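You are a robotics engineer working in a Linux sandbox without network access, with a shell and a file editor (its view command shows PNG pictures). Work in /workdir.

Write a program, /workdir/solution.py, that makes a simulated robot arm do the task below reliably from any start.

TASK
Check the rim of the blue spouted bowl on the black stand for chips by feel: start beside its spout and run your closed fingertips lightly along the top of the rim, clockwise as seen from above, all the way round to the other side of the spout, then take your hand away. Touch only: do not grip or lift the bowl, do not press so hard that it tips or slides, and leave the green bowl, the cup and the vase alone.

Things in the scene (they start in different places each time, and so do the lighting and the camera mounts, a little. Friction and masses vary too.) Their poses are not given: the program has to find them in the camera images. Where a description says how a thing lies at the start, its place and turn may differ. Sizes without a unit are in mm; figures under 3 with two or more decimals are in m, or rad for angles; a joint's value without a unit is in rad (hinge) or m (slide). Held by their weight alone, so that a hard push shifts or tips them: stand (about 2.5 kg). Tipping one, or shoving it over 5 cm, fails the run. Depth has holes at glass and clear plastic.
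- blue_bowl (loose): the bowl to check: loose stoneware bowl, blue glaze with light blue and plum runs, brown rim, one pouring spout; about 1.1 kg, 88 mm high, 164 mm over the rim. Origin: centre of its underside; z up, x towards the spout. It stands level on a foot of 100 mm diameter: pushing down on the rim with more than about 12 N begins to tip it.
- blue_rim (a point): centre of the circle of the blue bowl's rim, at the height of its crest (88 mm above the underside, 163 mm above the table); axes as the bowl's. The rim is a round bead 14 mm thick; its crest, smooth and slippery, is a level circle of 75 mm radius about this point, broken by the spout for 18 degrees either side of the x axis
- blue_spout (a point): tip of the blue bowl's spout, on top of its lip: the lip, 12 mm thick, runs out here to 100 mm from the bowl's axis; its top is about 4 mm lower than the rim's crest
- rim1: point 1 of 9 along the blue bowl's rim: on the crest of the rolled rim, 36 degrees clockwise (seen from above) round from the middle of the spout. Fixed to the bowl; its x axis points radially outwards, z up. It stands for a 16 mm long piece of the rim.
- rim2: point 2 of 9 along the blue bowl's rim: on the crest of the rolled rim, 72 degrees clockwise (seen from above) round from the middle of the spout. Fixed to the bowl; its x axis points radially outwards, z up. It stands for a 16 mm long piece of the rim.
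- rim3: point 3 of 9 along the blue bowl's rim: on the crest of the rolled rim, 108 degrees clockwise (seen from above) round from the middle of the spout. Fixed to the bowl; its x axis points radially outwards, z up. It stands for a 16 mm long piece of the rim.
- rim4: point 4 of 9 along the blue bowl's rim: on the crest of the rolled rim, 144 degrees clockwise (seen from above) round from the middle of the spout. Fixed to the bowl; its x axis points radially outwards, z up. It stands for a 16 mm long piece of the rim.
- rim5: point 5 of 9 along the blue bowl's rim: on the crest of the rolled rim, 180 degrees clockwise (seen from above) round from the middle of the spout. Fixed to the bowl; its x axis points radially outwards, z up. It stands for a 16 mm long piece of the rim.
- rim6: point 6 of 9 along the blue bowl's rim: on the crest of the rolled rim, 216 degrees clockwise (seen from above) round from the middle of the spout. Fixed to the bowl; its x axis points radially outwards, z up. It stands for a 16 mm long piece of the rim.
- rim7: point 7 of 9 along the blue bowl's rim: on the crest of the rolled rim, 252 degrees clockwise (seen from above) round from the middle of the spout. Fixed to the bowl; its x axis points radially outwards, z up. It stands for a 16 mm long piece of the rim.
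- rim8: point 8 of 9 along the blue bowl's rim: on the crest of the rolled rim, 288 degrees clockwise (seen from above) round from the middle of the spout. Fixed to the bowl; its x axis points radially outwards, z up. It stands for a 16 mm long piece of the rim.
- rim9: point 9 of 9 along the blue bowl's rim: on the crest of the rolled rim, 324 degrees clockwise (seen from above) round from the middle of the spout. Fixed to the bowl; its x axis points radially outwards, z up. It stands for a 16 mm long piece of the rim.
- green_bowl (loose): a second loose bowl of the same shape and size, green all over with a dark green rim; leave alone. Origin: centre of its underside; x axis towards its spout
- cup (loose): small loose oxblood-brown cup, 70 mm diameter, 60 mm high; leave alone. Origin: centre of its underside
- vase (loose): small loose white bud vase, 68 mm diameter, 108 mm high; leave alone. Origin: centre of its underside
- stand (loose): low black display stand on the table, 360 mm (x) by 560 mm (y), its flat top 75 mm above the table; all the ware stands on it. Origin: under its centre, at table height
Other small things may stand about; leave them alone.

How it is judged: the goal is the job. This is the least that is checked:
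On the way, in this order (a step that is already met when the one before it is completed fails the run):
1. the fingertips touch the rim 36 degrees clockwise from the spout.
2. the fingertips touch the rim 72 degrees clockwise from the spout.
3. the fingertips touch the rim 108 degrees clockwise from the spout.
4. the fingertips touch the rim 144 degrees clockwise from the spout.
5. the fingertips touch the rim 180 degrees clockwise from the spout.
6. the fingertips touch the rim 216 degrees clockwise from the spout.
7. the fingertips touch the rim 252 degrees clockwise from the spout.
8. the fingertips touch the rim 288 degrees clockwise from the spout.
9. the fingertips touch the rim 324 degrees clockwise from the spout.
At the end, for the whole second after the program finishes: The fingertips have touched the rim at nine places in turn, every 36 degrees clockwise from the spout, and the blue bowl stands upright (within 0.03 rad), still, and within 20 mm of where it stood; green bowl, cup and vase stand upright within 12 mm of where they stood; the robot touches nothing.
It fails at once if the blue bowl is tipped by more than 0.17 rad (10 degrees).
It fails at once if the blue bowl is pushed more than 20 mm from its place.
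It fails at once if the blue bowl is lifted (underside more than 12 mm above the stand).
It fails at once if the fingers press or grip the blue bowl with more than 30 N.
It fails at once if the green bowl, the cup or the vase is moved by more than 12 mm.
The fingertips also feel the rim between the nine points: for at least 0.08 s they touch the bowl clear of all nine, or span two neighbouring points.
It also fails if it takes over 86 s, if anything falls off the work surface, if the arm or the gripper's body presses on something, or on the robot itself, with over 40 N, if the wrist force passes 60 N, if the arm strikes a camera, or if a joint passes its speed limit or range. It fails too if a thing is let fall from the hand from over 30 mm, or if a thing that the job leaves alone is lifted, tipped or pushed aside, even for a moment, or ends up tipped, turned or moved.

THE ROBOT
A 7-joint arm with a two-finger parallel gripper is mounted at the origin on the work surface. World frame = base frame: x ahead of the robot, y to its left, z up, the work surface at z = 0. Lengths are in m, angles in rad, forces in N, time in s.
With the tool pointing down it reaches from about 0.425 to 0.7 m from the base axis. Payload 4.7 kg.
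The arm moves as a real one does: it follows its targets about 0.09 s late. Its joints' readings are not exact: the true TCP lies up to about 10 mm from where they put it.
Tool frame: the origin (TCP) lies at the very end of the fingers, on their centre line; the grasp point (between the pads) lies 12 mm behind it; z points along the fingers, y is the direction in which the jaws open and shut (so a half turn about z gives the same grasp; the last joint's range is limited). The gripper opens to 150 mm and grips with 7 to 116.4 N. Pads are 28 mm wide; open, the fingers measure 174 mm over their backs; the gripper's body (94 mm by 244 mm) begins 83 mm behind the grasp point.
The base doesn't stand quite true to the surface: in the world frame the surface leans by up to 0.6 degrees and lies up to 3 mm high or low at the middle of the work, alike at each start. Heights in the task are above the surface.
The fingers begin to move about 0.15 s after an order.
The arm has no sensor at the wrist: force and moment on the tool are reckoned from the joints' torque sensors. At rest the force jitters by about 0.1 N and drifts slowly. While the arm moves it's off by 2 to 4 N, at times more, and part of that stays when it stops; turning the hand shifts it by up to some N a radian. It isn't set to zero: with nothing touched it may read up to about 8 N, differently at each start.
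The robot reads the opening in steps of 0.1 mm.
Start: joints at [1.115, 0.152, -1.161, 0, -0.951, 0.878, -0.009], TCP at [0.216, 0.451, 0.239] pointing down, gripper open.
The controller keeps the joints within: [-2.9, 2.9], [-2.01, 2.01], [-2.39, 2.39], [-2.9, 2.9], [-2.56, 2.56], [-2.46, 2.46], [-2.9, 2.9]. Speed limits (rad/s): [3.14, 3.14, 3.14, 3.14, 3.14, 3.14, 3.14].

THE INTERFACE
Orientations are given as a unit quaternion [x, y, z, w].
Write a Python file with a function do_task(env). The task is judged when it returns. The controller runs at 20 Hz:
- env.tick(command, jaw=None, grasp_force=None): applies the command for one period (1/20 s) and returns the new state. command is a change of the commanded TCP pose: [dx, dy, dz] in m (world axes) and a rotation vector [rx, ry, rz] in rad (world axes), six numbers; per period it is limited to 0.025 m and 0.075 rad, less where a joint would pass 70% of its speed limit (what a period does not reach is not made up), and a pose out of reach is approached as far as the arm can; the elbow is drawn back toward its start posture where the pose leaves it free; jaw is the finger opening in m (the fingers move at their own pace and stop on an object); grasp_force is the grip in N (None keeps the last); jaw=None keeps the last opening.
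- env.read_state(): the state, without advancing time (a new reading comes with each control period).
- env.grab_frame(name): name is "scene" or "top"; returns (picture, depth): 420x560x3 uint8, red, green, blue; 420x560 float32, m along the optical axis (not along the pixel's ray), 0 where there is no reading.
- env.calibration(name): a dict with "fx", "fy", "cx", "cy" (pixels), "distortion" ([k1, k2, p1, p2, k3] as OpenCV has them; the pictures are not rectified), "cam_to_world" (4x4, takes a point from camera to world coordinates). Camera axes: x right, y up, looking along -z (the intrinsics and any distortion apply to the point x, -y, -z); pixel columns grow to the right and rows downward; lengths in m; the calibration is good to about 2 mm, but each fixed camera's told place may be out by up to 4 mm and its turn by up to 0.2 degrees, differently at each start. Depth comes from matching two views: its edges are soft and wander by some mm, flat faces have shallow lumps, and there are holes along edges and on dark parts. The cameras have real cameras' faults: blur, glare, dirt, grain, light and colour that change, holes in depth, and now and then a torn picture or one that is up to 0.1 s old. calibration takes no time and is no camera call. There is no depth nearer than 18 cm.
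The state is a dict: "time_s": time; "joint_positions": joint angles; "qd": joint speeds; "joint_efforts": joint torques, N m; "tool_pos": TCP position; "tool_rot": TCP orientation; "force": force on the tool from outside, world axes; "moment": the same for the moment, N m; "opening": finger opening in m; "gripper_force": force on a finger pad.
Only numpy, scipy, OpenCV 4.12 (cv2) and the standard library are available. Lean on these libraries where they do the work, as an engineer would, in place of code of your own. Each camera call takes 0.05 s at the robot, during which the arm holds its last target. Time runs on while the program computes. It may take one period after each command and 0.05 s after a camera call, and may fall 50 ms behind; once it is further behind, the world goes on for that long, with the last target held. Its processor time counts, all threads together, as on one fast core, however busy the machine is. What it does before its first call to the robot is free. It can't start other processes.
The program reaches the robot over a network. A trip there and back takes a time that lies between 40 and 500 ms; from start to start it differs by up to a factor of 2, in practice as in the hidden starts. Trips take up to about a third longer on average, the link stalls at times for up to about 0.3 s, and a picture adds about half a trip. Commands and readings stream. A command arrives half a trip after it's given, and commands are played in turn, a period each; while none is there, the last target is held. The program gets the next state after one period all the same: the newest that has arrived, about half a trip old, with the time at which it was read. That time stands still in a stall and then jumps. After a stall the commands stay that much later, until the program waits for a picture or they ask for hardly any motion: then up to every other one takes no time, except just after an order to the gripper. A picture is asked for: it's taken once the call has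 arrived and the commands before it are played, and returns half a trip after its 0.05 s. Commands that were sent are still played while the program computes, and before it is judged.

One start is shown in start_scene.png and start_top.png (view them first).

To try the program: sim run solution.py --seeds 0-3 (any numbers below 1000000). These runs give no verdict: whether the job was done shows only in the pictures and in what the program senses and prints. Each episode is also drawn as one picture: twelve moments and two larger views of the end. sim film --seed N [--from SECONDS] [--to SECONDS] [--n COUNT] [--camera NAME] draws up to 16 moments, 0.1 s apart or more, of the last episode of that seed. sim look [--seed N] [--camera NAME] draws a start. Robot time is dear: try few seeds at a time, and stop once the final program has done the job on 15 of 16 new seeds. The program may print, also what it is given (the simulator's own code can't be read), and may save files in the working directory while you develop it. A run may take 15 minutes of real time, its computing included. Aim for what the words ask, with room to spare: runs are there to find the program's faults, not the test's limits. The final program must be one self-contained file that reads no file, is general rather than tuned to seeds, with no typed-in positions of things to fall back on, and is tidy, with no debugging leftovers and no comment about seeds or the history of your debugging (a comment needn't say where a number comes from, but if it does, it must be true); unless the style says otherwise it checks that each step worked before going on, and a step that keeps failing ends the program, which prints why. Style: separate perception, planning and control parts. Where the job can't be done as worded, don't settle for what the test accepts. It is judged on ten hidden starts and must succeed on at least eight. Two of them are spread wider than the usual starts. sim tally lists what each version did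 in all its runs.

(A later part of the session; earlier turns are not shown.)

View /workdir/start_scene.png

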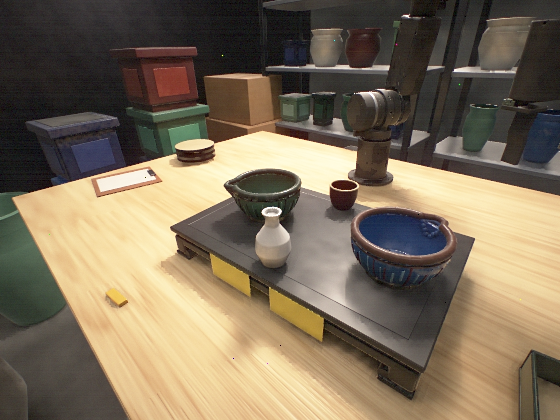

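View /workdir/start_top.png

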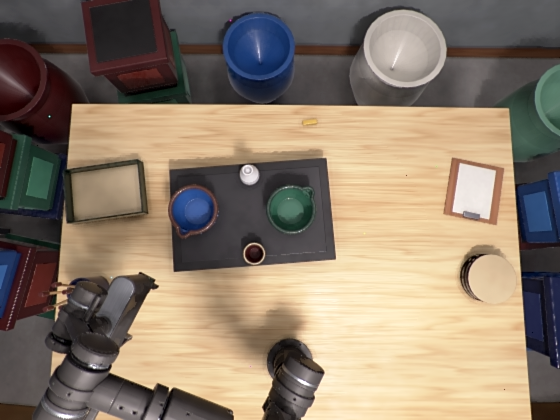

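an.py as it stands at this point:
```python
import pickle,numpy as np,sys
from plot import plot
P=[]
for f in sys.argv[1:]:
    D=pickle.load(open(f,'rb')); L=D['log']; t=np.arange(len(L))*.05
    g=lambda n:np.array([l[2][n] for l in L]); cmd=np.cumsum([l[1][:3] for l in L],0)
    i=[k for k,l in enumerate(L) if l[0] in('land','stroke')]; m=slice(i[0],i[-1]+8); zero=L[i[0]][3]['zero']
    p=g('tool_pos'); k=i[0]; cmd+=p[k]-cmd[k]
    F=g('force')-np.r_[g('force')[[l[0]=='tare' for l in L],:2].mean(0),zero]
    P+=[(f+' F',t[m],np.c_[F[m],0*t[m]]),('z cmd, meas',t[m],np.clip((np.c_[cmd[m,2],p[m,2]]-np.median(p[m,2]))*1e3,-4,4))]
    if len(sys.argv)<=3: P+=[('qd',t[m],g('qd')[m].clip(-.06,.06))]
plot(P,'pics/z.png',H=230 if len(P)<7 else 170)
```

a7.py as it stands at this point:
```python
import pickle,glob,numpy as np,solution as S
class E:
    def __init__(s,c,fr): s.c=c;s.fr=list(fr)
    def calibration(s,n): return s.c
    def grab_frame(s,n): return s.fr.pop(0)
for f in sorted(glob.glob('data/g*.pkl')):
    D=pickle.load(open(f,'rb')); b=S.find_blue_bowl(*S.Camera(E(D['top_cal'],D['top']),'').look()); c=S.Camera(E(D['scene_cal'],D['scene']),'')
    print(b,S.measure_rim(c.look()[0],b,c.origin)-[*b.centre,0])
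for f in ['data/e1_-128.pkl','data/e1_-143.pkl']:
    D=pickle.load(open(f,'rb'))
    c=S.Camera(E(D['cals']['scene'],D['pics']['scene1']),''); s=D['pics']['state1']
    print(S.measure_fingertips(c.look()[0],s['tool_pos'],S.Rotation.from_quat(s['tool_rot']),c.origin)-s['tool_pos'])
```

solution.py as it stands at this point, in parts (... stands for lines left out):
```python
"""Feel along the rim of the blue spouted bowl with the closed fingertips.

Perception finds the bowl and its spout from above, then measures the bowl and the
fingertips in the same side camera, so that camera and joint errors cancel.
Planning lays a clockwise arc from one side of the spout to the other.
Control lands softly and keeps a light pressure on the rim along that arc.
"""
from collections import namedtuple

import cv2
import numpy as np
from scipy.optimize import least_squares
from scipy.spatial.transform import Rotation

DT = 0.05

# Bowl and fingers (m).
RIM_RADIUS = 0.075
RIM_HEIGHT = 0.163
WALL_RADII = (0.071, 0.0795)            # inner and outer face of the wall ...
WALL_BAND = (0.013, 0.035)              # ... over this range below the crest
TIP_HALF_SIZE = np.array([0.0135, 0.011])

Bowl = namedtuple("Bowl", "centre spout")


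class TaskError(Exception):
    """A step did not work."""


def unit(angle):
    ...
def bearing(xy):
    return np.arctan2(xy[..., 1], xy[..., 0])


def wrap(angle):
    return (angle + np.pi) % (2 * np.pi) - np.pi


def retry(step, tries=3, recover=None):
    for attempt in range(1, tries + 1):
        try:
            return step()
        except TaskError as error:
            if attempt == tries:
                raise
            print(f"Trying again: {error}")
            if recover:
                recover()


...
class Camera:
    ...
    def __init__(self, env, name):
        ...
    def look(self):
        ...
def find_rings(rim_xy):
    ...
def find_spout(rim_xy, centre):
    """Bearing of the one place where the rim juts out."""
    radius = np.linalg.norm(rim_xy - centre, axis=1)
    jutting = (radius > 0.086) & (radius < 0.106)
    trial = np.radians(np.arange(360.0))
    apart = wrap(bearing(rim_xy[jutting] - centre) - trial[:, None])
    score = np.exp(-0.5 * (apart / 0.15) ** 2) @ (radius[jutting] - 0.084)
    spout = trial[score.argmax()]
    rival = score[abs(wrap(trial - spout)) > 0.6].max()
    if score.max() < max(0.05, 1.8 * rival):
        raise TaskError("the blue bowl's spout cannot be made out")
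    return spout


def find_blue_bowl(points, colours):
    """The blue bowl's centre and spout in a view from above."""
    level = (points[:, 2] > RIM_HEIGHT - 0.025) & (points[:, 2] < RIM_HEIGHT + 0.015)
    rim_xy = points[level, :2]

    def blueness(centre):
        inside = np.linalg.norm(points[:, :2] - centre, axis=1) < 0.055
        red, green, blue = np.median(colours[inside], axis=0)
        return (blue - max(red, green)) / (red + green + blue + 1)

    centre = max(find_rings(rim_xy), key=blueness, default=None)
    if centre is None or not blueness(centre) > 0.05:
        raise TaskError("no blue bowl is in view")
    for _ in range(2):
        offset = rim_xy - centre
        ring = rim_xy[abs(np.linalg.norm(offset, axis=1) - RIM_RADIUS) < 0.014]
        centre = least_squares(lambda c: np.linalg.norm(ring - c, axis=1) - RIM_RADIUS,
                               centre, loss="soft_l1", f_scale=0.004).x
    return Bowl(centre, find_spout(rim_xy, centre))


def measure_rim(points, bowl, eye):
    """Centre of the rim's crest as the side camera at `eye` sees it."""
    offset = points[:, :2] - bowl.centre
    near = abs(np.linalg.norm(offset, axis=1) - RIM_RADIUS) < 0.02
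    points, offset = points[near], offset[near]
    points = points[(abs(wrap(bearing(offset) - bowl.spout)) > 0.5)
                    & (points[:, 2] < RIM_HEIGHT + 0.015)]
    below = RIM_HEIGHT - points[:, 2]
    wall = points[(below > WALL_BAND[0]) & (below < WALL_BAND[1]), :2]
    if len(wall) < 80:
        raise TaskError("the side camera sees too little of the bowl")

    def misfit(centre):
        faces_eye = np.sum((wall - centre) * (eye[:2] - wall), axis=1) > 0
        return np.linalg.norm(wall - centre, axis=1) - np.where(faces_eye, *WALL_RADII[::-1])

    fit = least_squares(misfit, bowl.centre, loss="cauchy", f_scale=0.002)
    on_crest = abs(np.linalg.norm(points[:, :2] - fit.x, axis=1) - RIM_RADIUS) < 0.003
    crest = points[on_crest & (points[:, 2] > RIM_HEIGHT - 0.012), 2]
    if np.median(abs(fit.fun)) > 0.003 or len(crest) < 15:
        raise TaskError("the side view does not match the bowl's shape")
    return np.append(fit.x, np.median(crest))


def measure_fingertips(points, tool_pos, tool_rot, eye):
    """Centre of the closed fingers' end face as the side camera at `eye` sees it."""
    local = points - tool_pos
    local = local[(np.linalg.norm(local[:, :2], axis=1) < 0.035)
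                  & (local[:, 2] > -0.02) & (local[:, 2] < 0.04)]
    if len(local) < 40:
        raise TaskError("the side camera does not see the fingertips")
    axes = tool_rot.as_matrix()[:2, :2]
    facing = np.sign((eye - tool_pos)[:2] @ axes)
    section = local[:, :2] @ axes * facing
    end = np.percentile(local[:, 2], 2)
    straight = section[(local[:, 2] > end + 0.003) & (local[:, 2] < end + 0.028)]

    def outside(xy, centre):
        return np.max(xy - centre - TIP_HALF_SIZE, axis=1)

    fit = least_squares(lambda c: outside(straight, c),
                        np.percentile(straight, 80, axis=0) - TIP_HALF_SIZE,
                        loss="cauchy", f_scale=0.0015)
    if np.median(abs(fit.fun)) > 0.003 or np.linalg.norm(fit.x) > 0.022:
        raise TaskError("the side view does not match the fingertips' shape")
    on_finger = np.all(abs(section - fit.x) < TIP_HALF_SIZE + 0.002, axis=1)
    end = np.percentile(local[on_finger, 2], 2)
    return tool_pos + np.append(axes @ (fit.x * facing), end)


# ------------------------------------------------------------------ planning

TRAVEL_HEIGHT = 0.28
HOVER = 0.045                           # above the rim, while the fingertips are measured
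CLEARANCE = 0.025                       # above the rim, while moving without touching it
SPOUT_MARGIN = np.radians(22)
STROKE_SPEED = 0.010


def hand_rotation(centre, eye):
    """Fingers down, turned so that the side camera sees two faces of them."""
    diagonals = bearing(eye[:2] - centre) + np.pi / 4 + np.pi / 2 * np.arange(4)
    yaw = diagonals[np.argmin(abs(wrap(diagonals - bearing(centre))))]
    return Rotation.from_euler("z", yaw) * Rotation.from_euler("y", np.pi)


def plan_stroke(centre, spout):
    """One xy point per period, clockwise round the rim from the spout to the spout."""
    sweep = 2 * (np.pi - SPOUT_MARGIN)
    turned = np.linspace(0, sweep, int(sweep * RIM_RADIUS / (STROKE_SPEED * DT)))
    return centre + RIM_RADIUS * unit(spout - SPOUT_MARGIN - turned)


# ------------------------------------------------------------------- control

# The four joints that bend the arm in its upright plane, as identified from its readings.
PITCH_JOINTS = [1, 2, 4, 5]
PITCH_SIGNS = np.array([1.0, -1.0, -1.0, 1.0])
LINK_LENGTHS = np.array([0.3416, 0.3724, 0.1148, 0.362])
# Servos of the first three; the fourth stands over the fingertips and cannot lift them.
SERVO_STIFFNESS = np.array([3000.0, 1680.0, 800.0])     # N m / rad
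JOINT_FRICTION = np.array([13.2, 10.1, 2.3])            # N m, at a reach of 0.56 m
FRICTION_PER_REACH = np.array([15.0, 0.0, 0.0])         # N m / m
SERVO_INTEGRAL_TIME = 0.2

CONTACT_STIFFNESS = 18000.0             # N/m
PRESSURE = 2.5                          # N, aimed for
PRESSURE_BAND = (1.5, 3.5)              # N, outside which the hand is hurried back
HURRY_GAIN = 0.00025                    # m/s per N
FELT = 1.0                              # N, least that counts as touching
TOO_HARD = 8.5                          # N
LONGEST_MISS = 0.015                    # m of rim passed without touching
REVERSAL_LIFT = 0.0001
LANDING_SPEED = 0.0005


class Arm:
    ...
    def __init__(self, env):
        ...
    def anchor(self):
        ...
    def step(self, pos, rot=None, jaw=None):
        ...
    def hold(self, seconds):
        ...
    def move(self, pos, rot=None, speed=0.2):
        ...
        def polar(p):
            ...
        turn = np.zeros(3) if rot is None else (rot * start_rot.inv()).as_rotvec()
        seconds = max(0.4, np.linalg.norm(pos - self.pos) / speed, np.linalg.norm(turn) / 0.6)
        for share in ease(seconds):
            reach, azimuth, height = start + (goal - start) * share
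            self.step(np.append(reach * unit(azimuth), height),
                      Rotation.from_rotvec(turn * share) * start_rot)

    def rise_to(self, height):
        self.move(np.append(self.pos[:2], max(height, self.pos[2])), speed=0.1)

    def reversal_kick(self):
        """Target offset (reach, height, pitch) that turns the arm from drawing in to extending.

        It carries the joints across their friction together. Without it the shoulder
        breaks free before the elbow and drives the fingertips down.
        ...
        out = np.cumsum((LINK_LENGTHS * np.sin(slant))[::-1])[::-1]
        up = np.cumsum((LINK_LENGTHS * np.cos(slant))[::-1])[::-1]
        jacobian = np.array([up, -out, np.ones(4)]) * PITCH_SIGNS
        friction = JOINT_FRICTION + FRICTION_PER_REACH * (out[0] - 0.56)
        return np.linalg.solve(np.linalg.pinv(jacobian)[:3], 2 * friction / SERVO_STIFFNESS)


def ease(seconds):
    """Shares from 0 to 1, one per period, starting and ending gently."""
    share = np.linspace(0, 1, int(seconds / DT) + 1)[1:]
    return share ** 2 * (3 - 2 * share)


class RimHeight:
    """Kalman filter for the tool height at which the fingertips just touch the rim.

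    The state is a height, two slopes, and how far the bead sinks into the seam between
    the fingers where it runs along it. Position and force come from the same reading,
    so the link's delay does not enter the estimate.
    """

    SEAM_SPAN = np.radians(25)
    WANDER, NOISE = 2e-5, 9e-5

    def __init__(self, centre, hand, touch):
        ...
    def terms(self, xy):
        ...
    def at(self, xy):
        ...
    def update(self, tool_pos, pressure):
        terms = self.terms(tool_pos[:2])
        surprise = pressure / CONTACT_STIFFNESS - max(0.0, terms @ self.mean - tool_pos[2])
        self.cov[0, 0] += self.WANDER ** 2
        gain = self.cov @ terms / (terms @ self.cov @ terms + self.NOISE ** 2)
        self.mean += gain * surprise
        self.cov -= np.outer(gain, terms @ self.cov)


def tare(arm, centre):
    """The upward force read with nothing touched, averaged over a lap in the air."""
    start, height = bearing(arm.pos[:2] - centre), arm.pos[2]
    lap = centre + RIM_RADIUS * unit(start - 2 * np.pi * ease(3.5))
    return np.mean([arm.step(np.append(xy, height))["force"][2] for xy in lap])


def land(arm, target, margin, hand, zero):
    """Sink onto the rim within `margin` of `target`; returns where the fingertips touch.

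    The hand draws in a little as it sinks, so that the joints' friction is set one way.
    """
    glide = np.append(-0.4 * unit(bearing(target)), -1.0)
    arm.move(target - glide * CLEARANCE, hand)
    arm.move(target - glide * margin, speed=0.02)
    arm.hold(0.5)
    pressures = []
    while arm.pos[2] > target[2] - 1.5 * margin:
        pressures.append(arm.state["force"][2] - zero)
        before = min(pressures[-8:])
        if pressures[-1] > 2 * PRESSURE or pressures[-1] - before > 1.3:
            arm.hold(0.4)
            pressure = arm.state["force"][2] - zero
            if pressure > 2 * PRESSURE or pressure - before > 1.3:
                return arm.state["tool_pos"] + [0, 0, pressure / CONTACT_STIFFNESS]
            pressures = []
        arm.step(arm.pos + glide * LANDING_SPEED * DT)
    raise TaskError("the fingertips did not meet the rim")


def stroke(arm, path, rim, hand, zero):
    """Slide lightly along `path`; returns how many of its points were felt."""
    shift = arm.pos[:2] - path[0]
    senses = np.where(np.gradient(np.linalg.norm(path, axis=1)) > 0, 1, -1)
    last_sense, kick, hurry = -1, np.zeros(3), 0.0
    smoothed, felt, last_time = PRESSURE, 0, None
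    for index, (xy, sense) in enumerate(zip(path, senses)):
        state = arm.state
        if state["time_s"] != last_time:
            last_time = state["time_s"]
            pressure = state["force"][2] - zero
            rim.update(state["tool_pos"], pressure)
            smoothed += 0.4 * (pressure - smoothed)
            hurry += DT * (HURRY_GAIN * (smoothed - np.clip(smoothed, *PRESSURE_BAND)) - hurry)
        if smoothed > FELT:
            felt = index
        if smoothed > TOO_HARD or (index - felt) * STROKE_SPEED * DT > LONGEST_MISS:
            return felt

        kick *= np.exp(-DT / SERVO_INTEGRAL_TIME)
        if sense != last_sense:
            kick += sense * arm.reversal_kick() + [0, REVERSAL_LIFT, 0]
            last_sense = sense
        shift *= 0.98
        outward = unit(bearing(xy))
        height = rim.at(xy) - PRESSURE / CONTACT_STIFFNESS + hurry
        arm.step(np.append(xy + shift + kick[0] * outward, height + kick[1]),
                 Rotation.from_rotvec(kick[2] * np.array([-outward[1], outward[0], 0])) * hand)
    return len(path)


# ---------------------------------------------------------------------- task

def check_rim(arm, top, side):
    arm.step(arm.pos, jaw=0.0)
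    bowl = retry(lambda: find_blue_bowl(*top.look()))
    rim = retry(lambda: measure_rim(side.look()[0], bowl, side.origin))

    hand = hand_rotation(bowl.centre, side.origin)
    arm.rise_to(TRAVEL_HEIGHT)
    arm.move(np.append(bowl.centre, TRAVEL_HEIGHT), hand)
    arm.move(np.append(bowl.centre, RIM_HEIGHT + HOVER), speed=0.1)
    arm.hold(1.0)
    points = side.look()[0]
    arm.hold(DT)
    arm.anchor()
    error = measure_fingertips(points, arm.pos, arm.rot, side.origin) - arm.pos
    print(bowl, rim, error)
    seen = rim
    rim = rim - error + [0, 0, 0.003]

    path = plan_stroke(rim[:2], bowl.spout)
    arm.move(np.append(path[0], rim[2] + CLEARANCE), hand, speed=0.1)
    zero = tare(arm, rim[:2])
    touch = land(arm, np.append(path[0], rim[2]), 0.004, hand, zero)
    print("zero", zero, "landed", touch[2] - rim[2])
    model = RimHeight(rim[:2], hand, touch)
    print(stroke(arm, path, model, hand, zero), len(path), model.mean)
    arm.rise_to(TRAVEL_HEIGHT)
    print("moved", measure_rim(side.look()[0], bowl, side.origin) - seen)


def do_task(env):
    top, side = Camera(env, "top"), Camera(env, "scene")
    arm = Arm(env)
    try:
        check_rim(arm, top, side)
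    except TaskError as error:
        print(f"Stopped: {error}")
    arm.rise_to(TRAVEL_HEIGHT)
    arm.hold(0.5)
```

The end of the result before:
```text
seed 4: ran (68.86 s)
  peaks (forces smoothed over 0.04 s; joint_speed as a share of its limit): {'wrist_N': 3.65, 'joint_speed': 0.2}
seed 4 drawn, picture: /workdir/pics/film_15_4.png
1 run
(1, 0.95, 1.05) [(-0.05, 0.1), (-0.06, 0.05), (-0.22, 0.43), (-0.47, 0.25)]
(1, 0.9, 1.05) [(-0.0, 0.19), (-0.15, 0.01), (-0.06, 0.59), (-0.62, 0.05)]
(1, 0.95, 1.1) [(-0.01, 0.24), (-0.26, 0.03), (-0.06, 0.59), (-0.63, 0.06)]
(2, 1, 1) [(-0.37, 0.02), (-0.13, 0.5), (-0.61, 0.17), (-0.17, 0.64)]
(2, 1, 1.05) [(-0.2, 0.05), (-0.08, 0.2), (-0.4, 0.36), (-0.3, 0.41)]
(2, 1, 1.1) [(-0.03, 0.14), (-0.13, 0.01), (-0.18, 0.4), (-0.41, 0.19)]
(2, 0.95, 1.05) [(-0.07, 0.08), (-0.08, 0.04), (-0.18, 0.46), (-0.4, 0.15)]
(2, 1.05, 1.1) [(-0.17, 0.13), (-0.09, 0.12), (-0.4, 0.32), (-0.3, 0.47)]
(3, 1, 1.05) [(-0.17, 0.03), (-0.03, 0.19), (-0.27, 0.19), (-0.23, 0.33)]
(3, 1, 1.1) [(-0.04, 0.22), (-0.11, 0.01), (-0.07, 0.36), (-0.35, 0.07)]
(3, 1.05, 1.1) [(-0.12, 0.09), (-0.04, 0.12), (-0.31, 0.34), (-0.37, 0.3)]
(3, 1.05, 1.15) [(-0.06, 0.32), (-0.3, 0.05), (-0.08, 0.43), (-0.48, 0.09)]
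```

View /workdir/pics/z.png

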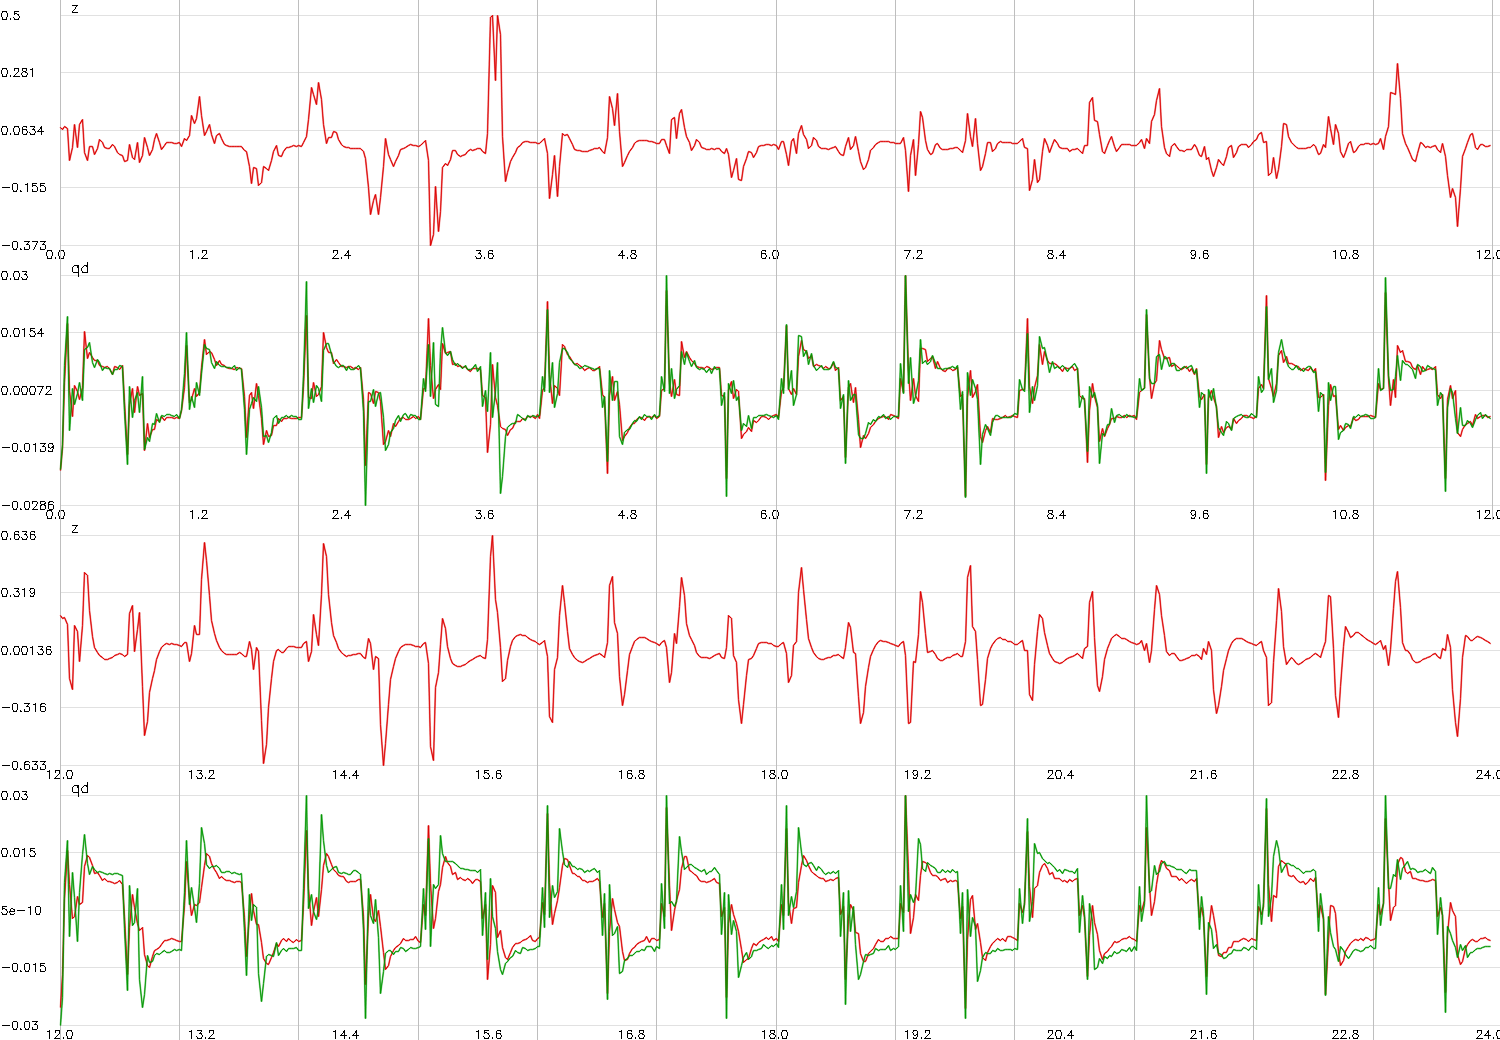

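```bash
cd /workdir; python3 - <<'E'
s=open('solution.py').read()
def rep(a,b):
    global s
    assert s.count(a)==1,a
    s=s.replace(a,b)
def between(a,b,new):
    global s
    i=s.index(a); j=s.index(b,i) if b else len(s); s=s[:i]+new+s[j:]
rep('''def retry(step, tries=3, recover=None):
''','''def ease(seconds):
    """Shares from 0 to 1, one per period, starting and ending gently."""
    share = np.linspace(0, 1, int(seconds / DT) + 1)[1:]
    return share ** 2 * (3 - 2 * share)


def retry(step, tries=3, recover=None):
    """The result of `step`, tried again (after `recover`) while it fails.""" 
'''.replace('""" \n','"""\n'))
i=s.rindex('def ease(seconds)'); j=s.index('class RimHeight'); s=s[:i]+s[j:]
between('    for _ in range(2):\n        offset = rim_xy','def measure_rim','''    for _ in range(2):
        offset = rim_xy - centre
        ring = rim_xy[(abs(np.linalg.norm(offset, axis=1) - RIM_RADIUS) < 0.014)
                      & (abs(wrap(bearing(offset) - find_spout(rim_xy, centre))) > SPOUT_SPAN)]
        centre = least_squares(lambda c: np.linalg.norm(ring - c, axis=1) - RIM_RADIUS,
                               centre, loss="soft_l1", f_scale=0.004).x
    return Bowl(centre, find_spout(rim_xy, centre))


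''')
rep("bowl.spout)) > 0.5)","bowl.spout)) > SPOUT_SPAN)")
rep("TIP_HALF_SIZE = np","SPOUT_SPAN = 0.5                        # rad either side of the spout that is not round\nTIP_HALF_SIZE = np")
rep("STROKE_SPEED = 0.010\n","CORNER = np.radians(14)\nSTROKE_SPEED = 0.010\n")
between('def plan_stroke','# -----','''def plan_stroke(centre, spout):
    """One xy point per period, clockwise round the rim from the spout to the spout.

    Nearest to and farthest from the base the arc gives way to a shallow corner, 2 mm
    proud of it, so that the arm's joints turn round at once and do not crawl and stick.
    """
    sweep = 2 * (np.pi - SPOUT_MARGIN)
    count = int(sweep * RIM_RADIUS / (STROKE_SPEED * DT))
    angles = spout - SPOUT_MARGIN - np.linspace(0, sweep, count)
    from_corner = np.arcsin(abs(np.sin(angles - bearing(centre))))
    radii = RIM_RADIUS / np.cos(np.maximum(0, CORNER - from_corner))
    return centre + radii[:, None] * unit(angles)


''')
rep("[3000.0, 1680.0, 800.0]","[3000.0, 1600.0, 760.0]")
rep("SERVO_INTEGRAL_TIME = 0.2\n","SERVO_INTEGRAL_TIME = 0.2                               # s\nSERVO_HOLD_FORCE = 4.5                                  # N, above which they stop integrating\n")
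between("FELT = 1.0","class Arm",'''FELT = 1.2                              # N, least that counts as touching
TOO_HARD = 7.5                          # N
LONGEST_MISS = 30                       # periods of sliding without touching
KICK_PERIODS = 3
KICK_LIFT = 0.00025                     # m, so that a kick errs on the light side
LANDING_SPEED = 0.001                   # m/s
LANDING_RISE = 2.0                      # N


''')
rep('''        self.mean += gain * surprise
''','''        self.mean += gain * surprise
        self.mean[1:3] = np.clip(self.mean[1:3], -self.STEEPEST, self.STEEPEST)
''')
rep("    WANDER, NOISE = 2e-5, 9e-5\n","    STEEPEST = 0.025\n    WANDER, NOISE = 2e-5, 9e-5          # m per period, m\n")
between("def land(",None,'''def land(arm, target, margin, hand, zero):
    """Sink onto the rim, expected within `margin` of `target`; returns where it is touched.

    The hand draws in a little as it sinks, so that the joints' friction is set one way.
    """
    def pressure():
        return arm.state["force"][2] - zero

    def risen_from(level):
        return pressure() > min(max(level, 0) + LANDING_RISE, 2 * LANDING_RISE)

    glide = np.append(-0.4 * unit(bearing(target)), -1.0)
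    arm.rise_to(target[2] + CLEARANCE)
    arm.move(target - glide * CLEARANCE, hand, speed=0.1)
    arm.move(target - glide * margin, speed=0.02)
    recent = deque(maxlen=12)
    while arm.pos[2] > target[2] - 1.5 * margin:
        recent.append(pressure())
        if risen_from(min(recent)):
            arm.hold(0.3)
            if risen_from(min(recent)):
                return arm.state["tool_pos"] + [0, 0, pressure() / CONTACT_STIFFNESS]
        arm.step(arm.pos + glide * LANDING_SPEED * DT)
    raise TaskError("the fingertips did not meet the rim")


class Stroke:
    """Slides the fingertips along a path; after a fault it resumes where it last felt the rim."""

    def __init__(self, arm, path, rim, hand, zero):
        self.arm, self.path, self.rim, self.hand, self.zero = arm, path, rim, hand, zero
        self.felt = 0
        self.height = None

    def run(self):
        start = self.felt = max(0, self.felt - LONGEST_MISS)
        spot = self.path[start]
        if self.height is None:
            crest, margin = self.rim[2], 0.008
        else:
            crest, margin = self.height.at(spot), 0.003
        touch = land(self.arm, np.append(spot, crest), margin, self.hand, self.zero)
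        self.height = RimHeight(self.rim[:2], self.hand, touch)
        self.slide(start)

    def slide(self, start):
        arm = self.arm
        extending = np.diff(np.linalg.norm(self.path, axis=1)) > 0
        shift = arm.pos[:2] - self.path[start]
        kicked, kick = 0, np.zeros(3)
        quick = slow = PRESSURE
        hurry, read_at = 0.0, None
        for index in range(start + 1, len(self.path)):
            if arm.state["time_s"] != read_at:
                read_at = arm.state["time_s"]
                pressure = arm.state["force"][2] - self.zero
                self.height.update(arm.state["tool_pos"], pressure)
                quick += 0.4 * (pressure - quick)
                slow += 0.15 * (pressure - slow)
                hurry += DT * (HURRY_GAIN * (quick - np.clip(quick, *PRESSURE_BAND)) - hurry)
            if slow > FELT:
                self.felt = index
            if quick > TOO_HARD:
                raise TaskError("the fingertips pressed too hard")
            if index - self.felt > LONGEST_MISS:
                raise TaskError("the fingertips lost the rim")

            # A kick is fed in over a few periods and fades as the servos' integrators take it up.
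            if quick < SERVO_HOLD_FORCE:
                kick *= np.exp(-DT / SERVO_INTEGRAL_TIME)
            sense = np.sign(KICK_PERIODS * int(extending[index - 1]) - kicked)
            if sense:
                kicked += sense
                kick += (sense * arm.reversal_kick() + [0, KICK_LIFT, 0]) / KICK_PERIODS

            shift *= 0.98
            xy = self.path[index]
            outward = unit(bearing(xy))
            z = self.height.at(xy) - PRESSURE / CONTACT_STIFFNESS + hurry
            pitch = Rotation.from_rotvec(kick[2] * np.array([-outward[1], outward[0], 0]))
            arm.step(np.append(xy + shift + kick[0] * outward, z + kick[1]), pitch * self.hand)


# ---------------------------------------------------------------------- task

def swing_aside(arm):
    """Uncover more of the stand for the camera above."""
    arm.move(Rotation.from_euler("z", 0.15 * np.sign(arm.pos[1])).apply(arm.pos))


def measure_hand_error(arm, side):
    """Where the side camera sees the fingertips, less where the arm reports them."""
    arm.hold(0.5)
    points = side.look()[0]
    arm.hold(DT)
    if arm.state["opening"] > 0.003:
        raise TaskError("the fingers are not closed")
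    arm.anchor()
    return measure_fingertips(points, arm.pos, arm.rot, side.origin) - arm.pos


def check_rim(arm, top, side):
    arm.step(arm.pos, jaw=0.0)
    arm.rise_to(TRAVEL_HEIGHT)
    bowl = retry(lambda: find_blue_bowl(*top.look()), recover=lambda: swing_aside(arm))

    def see_rim():
        return measure_rim(side.look()[0], bowl, side.origin)

    seen = retry(see_rim)
    hand = hand_rotation(bowl.centre, side.origin)
    arm.move(np.append(bowl.centre, TRAVEL_HEIGHT), hand)
    arm.move(np.append(bowl.centre, RIM_HEIGHT + HOVER), speed=0.1)
    arm.hold(0.5)
    rim = seen - retry(lambda: measure_hand_error(arm, side))

    path = plan_stroke(rim[:2], bowl.spout)
    arm.move(np.append(path[0], rim[2] + CLEARANCE), hand, speed=0.1)
    retry(Stroke(arm, path, rim, hand, tare(arm, rim[:2])).run)

    arm.rise_to(TRAVEL_HEIGHT)
    moved = np.linalg.norm((retry(see_rim) - seen)[:2])
    if moved > 0.01:
        raise TaskError(f"the bowl has moved by {moved * 1000:.0f} mm")
    print(f"Felt the rim all the way round; the bowl is within {moved * 1000:.1f} mm of its place.")


def do_task(env):
    top, side = Camera(env, "top"), Camera(env, "scene")
    arm = Arm(env)
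    try:
        check_rim(arm, top, side)
    except TaskError as error:
        print(f"Stopped: {error}")
        arm.rise_to(TRAVEL_HEIGHT)
        arm.hold(0.5)
''')
rep("from collections import namedtuple","from collections import deque, namedtuple")
rep('''    def rise_to(self, height):
        self.move(np.append(self.pos[:2], max(height, self.pos[2])), speed=0.1)''','''    def rise_to(self, height):
        if height > self.pos[2] + 0.001:
            self.move(np.append(self.pos[:2], height), speed=0.1)''')
rep('''    end = np.percentile(local[on_finger, 2], 2)
''','''    end = np.percentile(local[on_finger, 2], 2) - TIP_BLUR
''')
rep("TIP_HALF_SIZE = np.array([0.0135, 0.011])\n","TIP_HALF_SIZE = np.array([0.0135, 0.011])\nTIP_BLUR = 0.0025                       # how much short the fingers look in depth\n")
open('solution.py','w').write(s)

h=open('harness.txt').read()
h=h.replace("""            if tag in ('stroke', 'land'):
                loc = {k: v for k, v in f.f_locals.items() if k in ('zero', 'xy', 'sense', 'height', 'pressure')}""","""            if tag == 'slide': tag = 'stroke'
            if tag in ('stroke', 'land'):
                loc = {k: np.array(v) for k, v in f.f_locals.items() if k in ('zero', 'xy', 'target', 'index', 'hurry')}
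                if tag == 'stroke': me = f.f_locals['self']; loc.update(zero=me.zero, rim=me.rim, felt=me.felt, mean=me.height.mean.copy())""")
open('harness.txt','w').write(h)
E
cat > st.py <<'E'
import pickle,numpy as np,sys,cv2
import solution as S
class E:
    def __init__(s,c,fr): s.c=c;s.fr=list(fr)
    def calibration(s,n): return s.c
    def grab_frame(s,n): return s.fr.pop(0)
for f in sys.argv[1:]:
    D=pickle.load(open(f,'rb')); L=D['log']; tag=np.array([l[0] for l in L]); g=lambda n:np.array([l[2][n] for l in L])
    i=np.where(tag=='stroke')[0]
    if not len(i): print(f,'no stroke'); continue
    zero=g('force')[tag=='tare'].mean(0); F=g('force')-zero; p=g('tool_pos'); rim=L[i[0]][3]['rim']
    b=S.find_blue_bowl(*S.Camera(E(D['cals']['top'],[x[2] for x in D['pics'] if x[0]=='top'][-3:]),'').look())
    ang=np.degrees((b.spout-S.bearing(p[i,:2]-rim[:2]))%(2*np.pi)); fz=cv2.blur(F[i,2:],(1,5))[:,0]
    low=fz<0.8; run=0;best=0
    for x in low: run=run+1 if x else 0; best=max(best,run)
    pts=[fz[abs(ang-a)<10].mean() for a in range(36,325,36)]
    rad=np.linalg.norm(p[i,:2]-rim[:2],axis=1)*1e3
    print(f[-11:],'reach %.3f az %4.0f spout %4.0f | ang %.0f-%.0f | land dz %+.1f z %.1f| Fz %.1f+-%.1f max %.1f | low %.0f%% longest %.1fmm | min pt %.1f | r %.1f-%.1f | zero after %.1f'%(np.hypot(*rim[:2]),np.degrees(S.bearing(rim[:2])),np.degrees(S.wrap(b.spout-S.bearing(rim[:2]))),ang[0],ang[-1],(p[i[0],2]-rim[2])*1e3,p[i[0],2]*1e3,fz.mean(),fz.std(),fz.max(),100*low.mean(),best*.5,np.min(pts),rad.min(),rad.max(),F[i[-1]+12:,2].mean()),L[i[-1]][3]['mean'][1:].round(4))
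E
cat > dev.sh <<'E'
cat solution.py harness.txt > dev.py; sim run dev.py --seeds $1 | tee out.txt | grep -v drawn; FS=$(grep -o '/workdir/data/r_[0-9]*.pkl' out.txt); python3 st.py $FS; python3 an.py $FS
E
sh dev.sh 0,5,6,7
```

View /workdir/pics/z.png

```text
seed 0: ran (66.99 s, 0.07 s of it while the program computed)
  peaks (forces smoothed over 0.04 s; joint_speed as a share of its limit): {'wrist_N': 6.75, 'joint_speed': 0.2}
  printed:
    Felt the rim all the way round; the bowl is within 0.1 mm of its place.
    /workdir/data/r_74195.pkl
seed 5: ran (64.38 s)
  peaks (forces smoothed over 0.04 s; joint_speed as a share of its limit): {'wrist_N': 5.29, 'joint_speed': 0.21}
  printed:
    Felt the rim all the way round; the bowl is within 0.2 mm of its place.
    /workdir/data/r_68017.pkl
seed 6: ran (64.63 s, 0.11 s of it while the program computed)
  peaks (forces smoothed over 0.04 s; joint_speed as a share of its limit): {'wrist_N': 4.94, 'joint_speed': 0.21}
  printed:
    Felt the rim all the way round; the bowl is within 0.1 mm of its place.
    /workdir/data/r_96063.pkl
seed 7: ran (64.79 s, 0.06 s of it while the program computed)
  peaks (forces smoothed over 0.04 s; joint_speed as a share of its limit): {'wrist_N': 6.37, 'joint_speed': 0.19}
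  printed:
    Felt the rim all the way round; the bowl is within 0.1 mm of its place.
    /workdir/data/r_56435.pkl
4 run
r_74195.pkl reach 0.548 az  -14 spout -128 | ang 23-335 | land dz -0.4 z 170.4| Fz 3.5+-1.0 max 5.9 | low 0% longest 0.0mm | min pt 3.2 | r 73.6-78.2 | zero after -0.2 [ 0.0103 -0.0076  0.0008]
r_68017.pkl reach 0.559 az   40 spout   95 | ang 22-336 | land dz -0.3 z 166.8| Fz 3.2+-0.8 max 5.2 | low 0% longest 1.5mm | min pt 2.7 | r 73.7-77.4 | zero after -0.5 [ 0.0084 -0.0039  0.0008]
r_96063.pkl reach 0.540 az   28 spout  153 | ang 22-336 | land dz -0.9 z 166.9| Fz 3.1+-0.8 max 6.0 | low 0% longest 0.0mm | min pt 2.5 | r 73.9-77.7 | zero after -0.4 [ 0.0103 -0.0056  0.0005]
r_56435.pkl reach 0.543 az    5 spout   14 | ang 22-335 | land dz +1.0 z 170.7| Fz 3.3+-1.0 max 5.6 | low 0% longest 1.0mm | min pt 2.2 | r 74.0-77.6 | zero after -0.9 [ 0.0113 -0.0074  0.0007]
```

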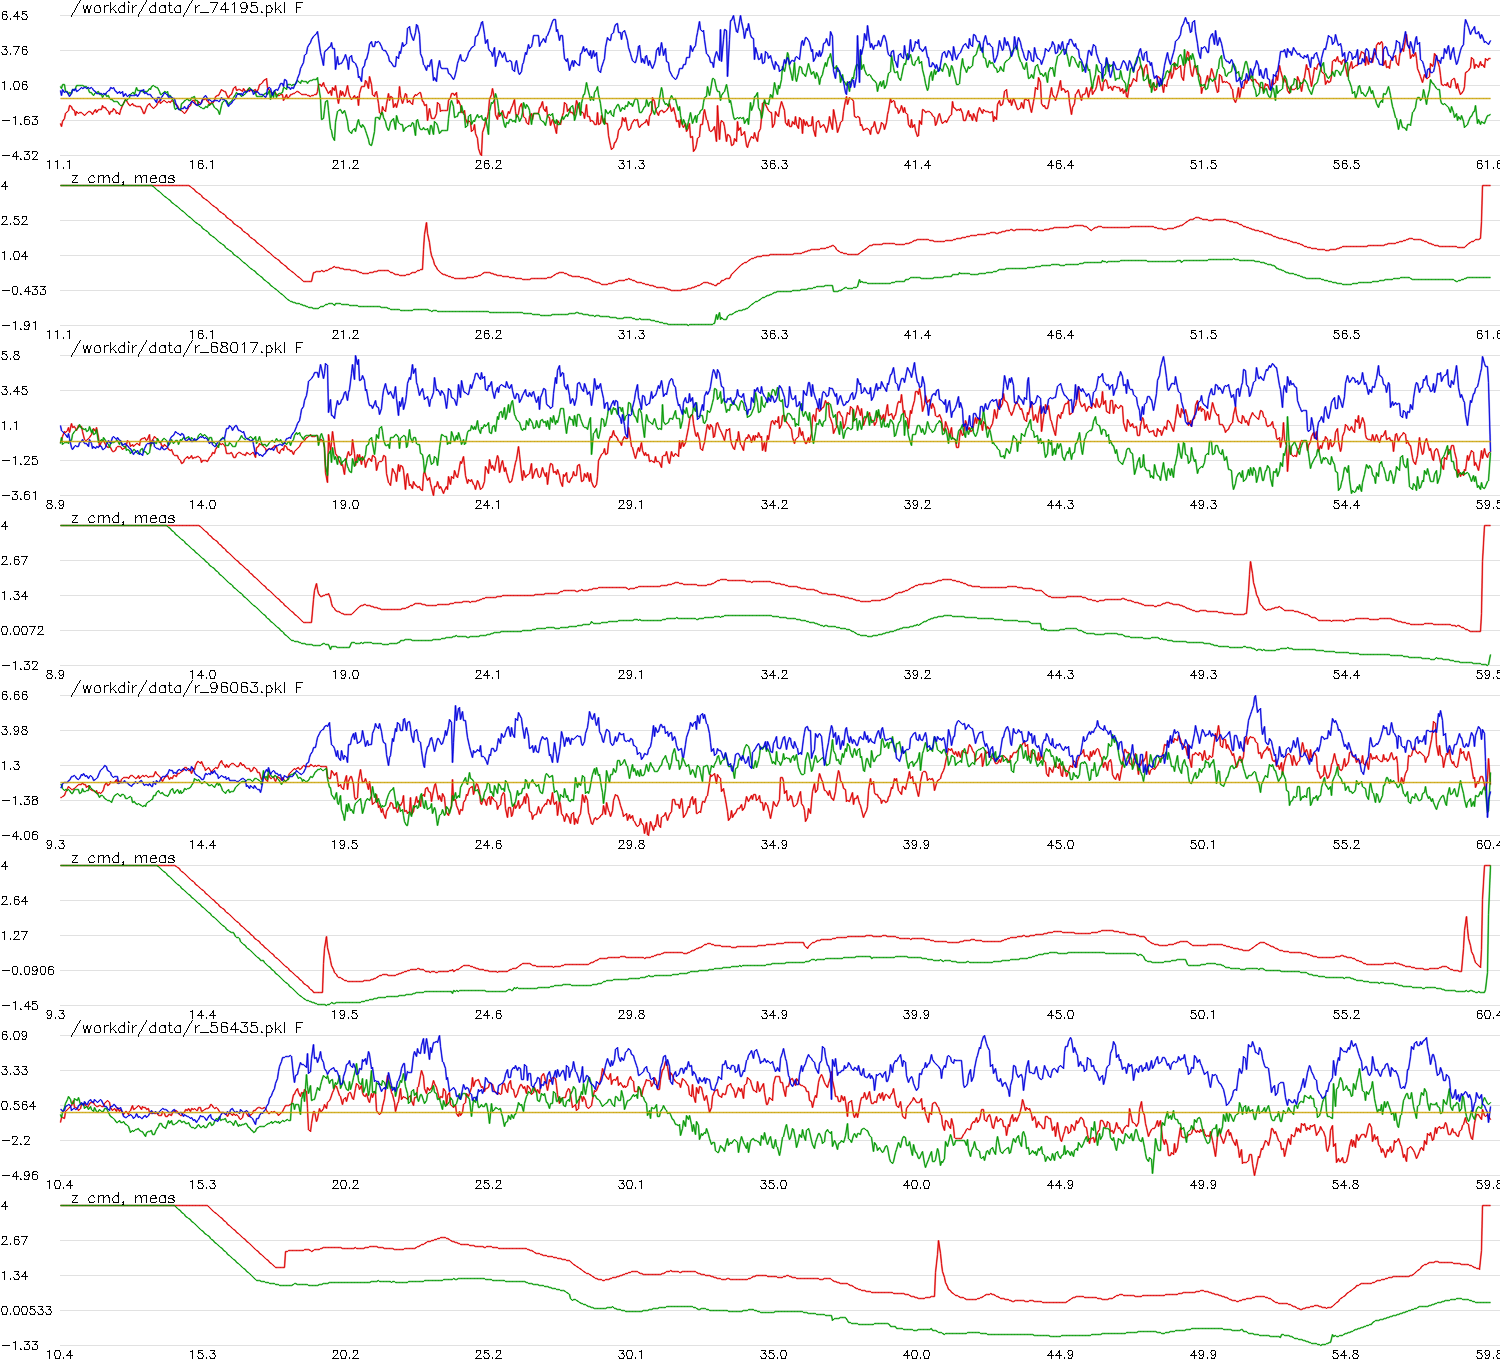

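```bash
cd /workdir; cat > a11.py <<'E'
import pickle,numpy as np,sys
for f in sys.argv[1:]:
    D=pickle.load(open(f,'rb')); L=D['log']; tag=np.array([l[0] for l in L]); p=np.array([l[2]['tool_pos'] for l in L]); cmd=np.cumsum([l[1][:3] for l in L],0)
    k=[x[1] for x in D['pics'] if x[0]=='scene'][5]; cmd+=p[k]-cmd[k]; e=(p-cmd)[:,2]*1e3
    i=np.where(tag=='land')[0]
    print(f,'tare med %.3f mean %.3f'%(np.median(e[tag=='tare']),e[tag=='tare'].mean()),'land %.3f'%np.median(e[i[20:-20]]),'slide %.3f'%np.median(e[tag=='stroke']), e[tag=='tare'][::6].round(2))
E
python3 a11.py $(grep -o '/workdir/data/r_[0-9]*.pkl' out.txt)
```

```text
/workdir/data/r_74195.pkl tare med -0.168 mean -0.569 land 0.071 slide -0.146 [ 2.39 -0.12 -0.05 -0.06 -0.96 -1.33 -2.   -2.41 -1.09  0.04  0.82  0.42]
/workdir/data/r_68017.pkl tare med 0.133 mean 0.595 land 0.093 slide -0.082 [ 1.18  0.14 -0.14 -0.33 -0.27  0.41  1.58  2.57  2.87  0.56  0.1  -0.06]
/workdir/data/r_96063.pkl tare med -0.526 mean 0.007 land 0.075 slide -0.070 [ 1.63 -0.8  -0.66 -0.78 -1.26 -1.25 -0.14  1.05  2.23  1.96 -0.34 -0.57]
/workdir/data/r_56435.pkl tare med -0.176 mean 0.145 land 0.077 slide -0.109 [-0.53 -0.62  0.91  0.27  0.86  1.56  2.01 -0.38 -0.34 -0.54 -0.19 -0.23]
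```

```bash
cd /workdir; python3 - <<'E'
s=open('solution.py').read()
def rep(a,b):
    global s
    assert s.count(a)==1,a
    s=s.replace(a,b)
rep('''    recent = deque(maxlen=12)
''','''    recent, trailing = deque(maxlen=12), []
''')
rep('''        recent.append(pressure())
''','''        recent.append(pressure())
        trailing.append(arm.state["tool_pos"][2] - arm.pos[2])
''')
rep('''            if risen_from(min(recent)):
                return arm''','''            if risen_from(min(recent)):
                # The steady descent anchors the commanded height better than a resting arm does.
                arm.pos[2] += np.clip(np.median(trailing) - LANDING_SPEED * READING_LAG, -5e-4, 5e-4)
                return arm''')
rep("LANDING_RISE = 2.0                      # N\n","LANDING_RISE = 2.0                      # N\nREADING_LAG = 0.2                       # s from a command to the reading that shows it\n")
rep("rim = seen - retry(lambda: measure_hand_error(arm, side))","rim = seen - retry(lambda: measure_hand_error(arm, side),\n                       recover=lambda: arm.rise_to(arm.pos[2] + 0.025))")
rep("# how much short the fingers look in depth","# how much too short the fingers look in depth")
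open('solution.py','w').write(s)
E
cat > a12.py <<'E'
import pickle,glob,numpy as np,re
from st import E
src=open('solution.py').read()
src=src.replace("    if score.max() < max(","    LOG['spout']=(score.max(),rival)\n    if score.max() < max(").replace("    if centre is None or","    LOG['blue']=[blueness(c) for c in find_rings(rim_xy)]\n    if centre is None or").replace("    if np.median(abs(fit.fun)) > 0.003 or len(crest)","    LOG['wall']=(len(wall),1e3*np.median(abs(fit.fun)),len(crest))\n    if np.median(abs(fit.fun)) > 0.003 or len(crest)").replace("    if np.median(abs(fit.fun)) > 0.003 or np.lin","    LOG['tip']=(len(local),len(straight),1e3*np.median(abs(fit.fun)))\n    if np.median(abs(fit.fun)) > 0.003 or np.lin")
G={'LOG':{}}; exec(src,G)
for f in sorted(glob.glob('data/r_*.pkl')+glob.glob('data/g*.pkl')):
    D=pickle.load(open(f,'rb')); G['LOG'].clear()
    if 'pics' in D: cal=D['cals']; fr={n:[x[2] for x in D['pics'] if x[0]==n] for n in cal}
    else: cal={n:D[n+'_cal'] for n in('top','scene')}; fr=D
    b=G['find_blue_bowl'](*G['Camera'](E(cal['top'],fr['top']),'').look()); c=G['Camera'](E(cal['scene'],fr['scene']),''); r=G['measure_rim'](c.look()[0],b,c.origin); G['LOG']['top-side']=(r[:2]-b.centre)*1e3
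    if 'pics' in D:
        s=D['log'][[x[1] for x in D['pics'] if x[0]=='scene'][5]][2]; G['LOG']['err']=1e3*(G['measure_fingertips'](c.look()[0],s['tool_pos'],G['Rotation'].from_quat(s['tool_rot']),c.origin)-s['tool_pos'])
    print(f[5:],{k:np.round(v,2).tolist() for k,v in G['LOG'].items()})
E
python3 a12.py
(cat solution.py; cat <<'E'

_slide = Stroke.slide; _n = [0]
_upd = RimHeight.update
def _bad(self, p, f):
    _n[0] += 1
    if 200 <= _n[0] < 260 and not hasattr(Stroke, 'once'):
        self.mean[0] += 0.00012
    elif _n[0] == 600: raise TaskError('injected')
    else: _upd(self, p, f)
RimHeight.update = _bad
def _s(self, start):
    try: _slide(self, start)
    finally: Stroke.once = 1; print('slide', start, self.felt, self.arm.state['time_s'])
Stroke.slide = _s
E
cat harness.txt) > fault.py; sim run fault.py --seeds 8 | tee out.txt; FS=$(grep -o '/workdir/data/r_[0-9]*.pkl' out.txt); python3 an.py $FS
```

View /workdir/pics/z.png

```text
g0_890.pkl {'blue': [0.2, -0.06], 'spout': [0.21, 0.0], 'wall': [507.0, 0.97, 76.0], 'top-side': [-1.38, 3.36]}
g1_888.pkl {'blue': [-0.08, 0.22], 'spout': [0.16, 0.02], 'wall': [583.0, 0.87, 69.0], 'top-side': [-4.91, 0.44]}
g2_885.pkl {'blue': [-0.03, 0.2], 'spout': [0.14, 0.01], 'wall': [709.0, 0.93, 88.0], 'top-side': [2.34, -7.8]}
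g3_886.pkl {'blue': [0.2, -0.02], 'spout': [0.19, 0.0], 'wall': [636.0, 0.97, 75.0], 'top-side': [-7.18, -5.17]}
g4_2469.pkl {'blue': [0.2, -0.08], 'spout': [0.11, 0.0], 'wall': [617.0, 0.92, 84.0], 'top-side': [0.91, -0.78]}
g5_2472.pkl {'blue': [-0.03, 0.15], 'spout': [0.15, 0.0], 'wall': [1651.0, 0.61, 273.0], 'top-side': [0.54, -0.47]}
r_56435.pkl {'blue': [0.19, -0.07], 'spout': [0.11, 0.0], 'wall': [886.0, 0.76, 125.0], 'top-side': [-1.28, 0.67], 'tip': [361.0, 194.0, 0.55], 'err': [-3.68, 0.24, -6.43]}
r_59065.pkl {'blue': [-0.03, 0.2], 'spout': [0.22, 0.0], 'wall': [712.0, 0.97, 71.0], 'top-side': [2.83, -7.67], 'tip': [305.0, 145.0, 0.76], 'err': [-2.82, 0.29, -11.21]}
r_68017.pkl {'blue': [-0.03, 0.16], 'spout': [0.14, 0.0], 'wall': [1672.0, 0.7, 253.0], 'top-side': [0.83, -0.72], 'tip': [493.0, 247.0, 0.5], 'err': [-0.65, -3.33, -6.62]}
r_74195.pkl {'blue': [0.2, -0.02], 'spout': [0.19, 0.0], 'wall': [622.0, 0.93, 83.0], 'top-side': [-7.15, -5.01], 'tip': [218.0, 123.0, 0.62], 'err': [-6.31, -2.24, -6.05]}
r_96063.pkl {'blue': [0.22, -0.06], 'spout': [0.18, 0.0], 'wall': [1205.0, 0.58, 223.0], 'top-side': [3.04, 0.98], 'tip': [430.0, 236.0, 0.59], 'err': [-0.98, -2.34, -6.55]}
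seed 8: ran (51.72 s, 0.07 s of it while the program computed)
  peaks (forces smoothed over 0.04 s; joint_speed as a share of its limit): {'wrist_N': 4.96, 'joint_speed': 0.2}
  printed:
    slide 0 212 29.725
    Trying again: the fingertips lost the rim
    Trying again: the fingertips did not meet the rim
    Stopped: the fingertips did not meet the rim
    /workdir/data/r_90049.pkl
seed 8 drawn, picture: /workdir/pics/film_20_8.png
1 run
```

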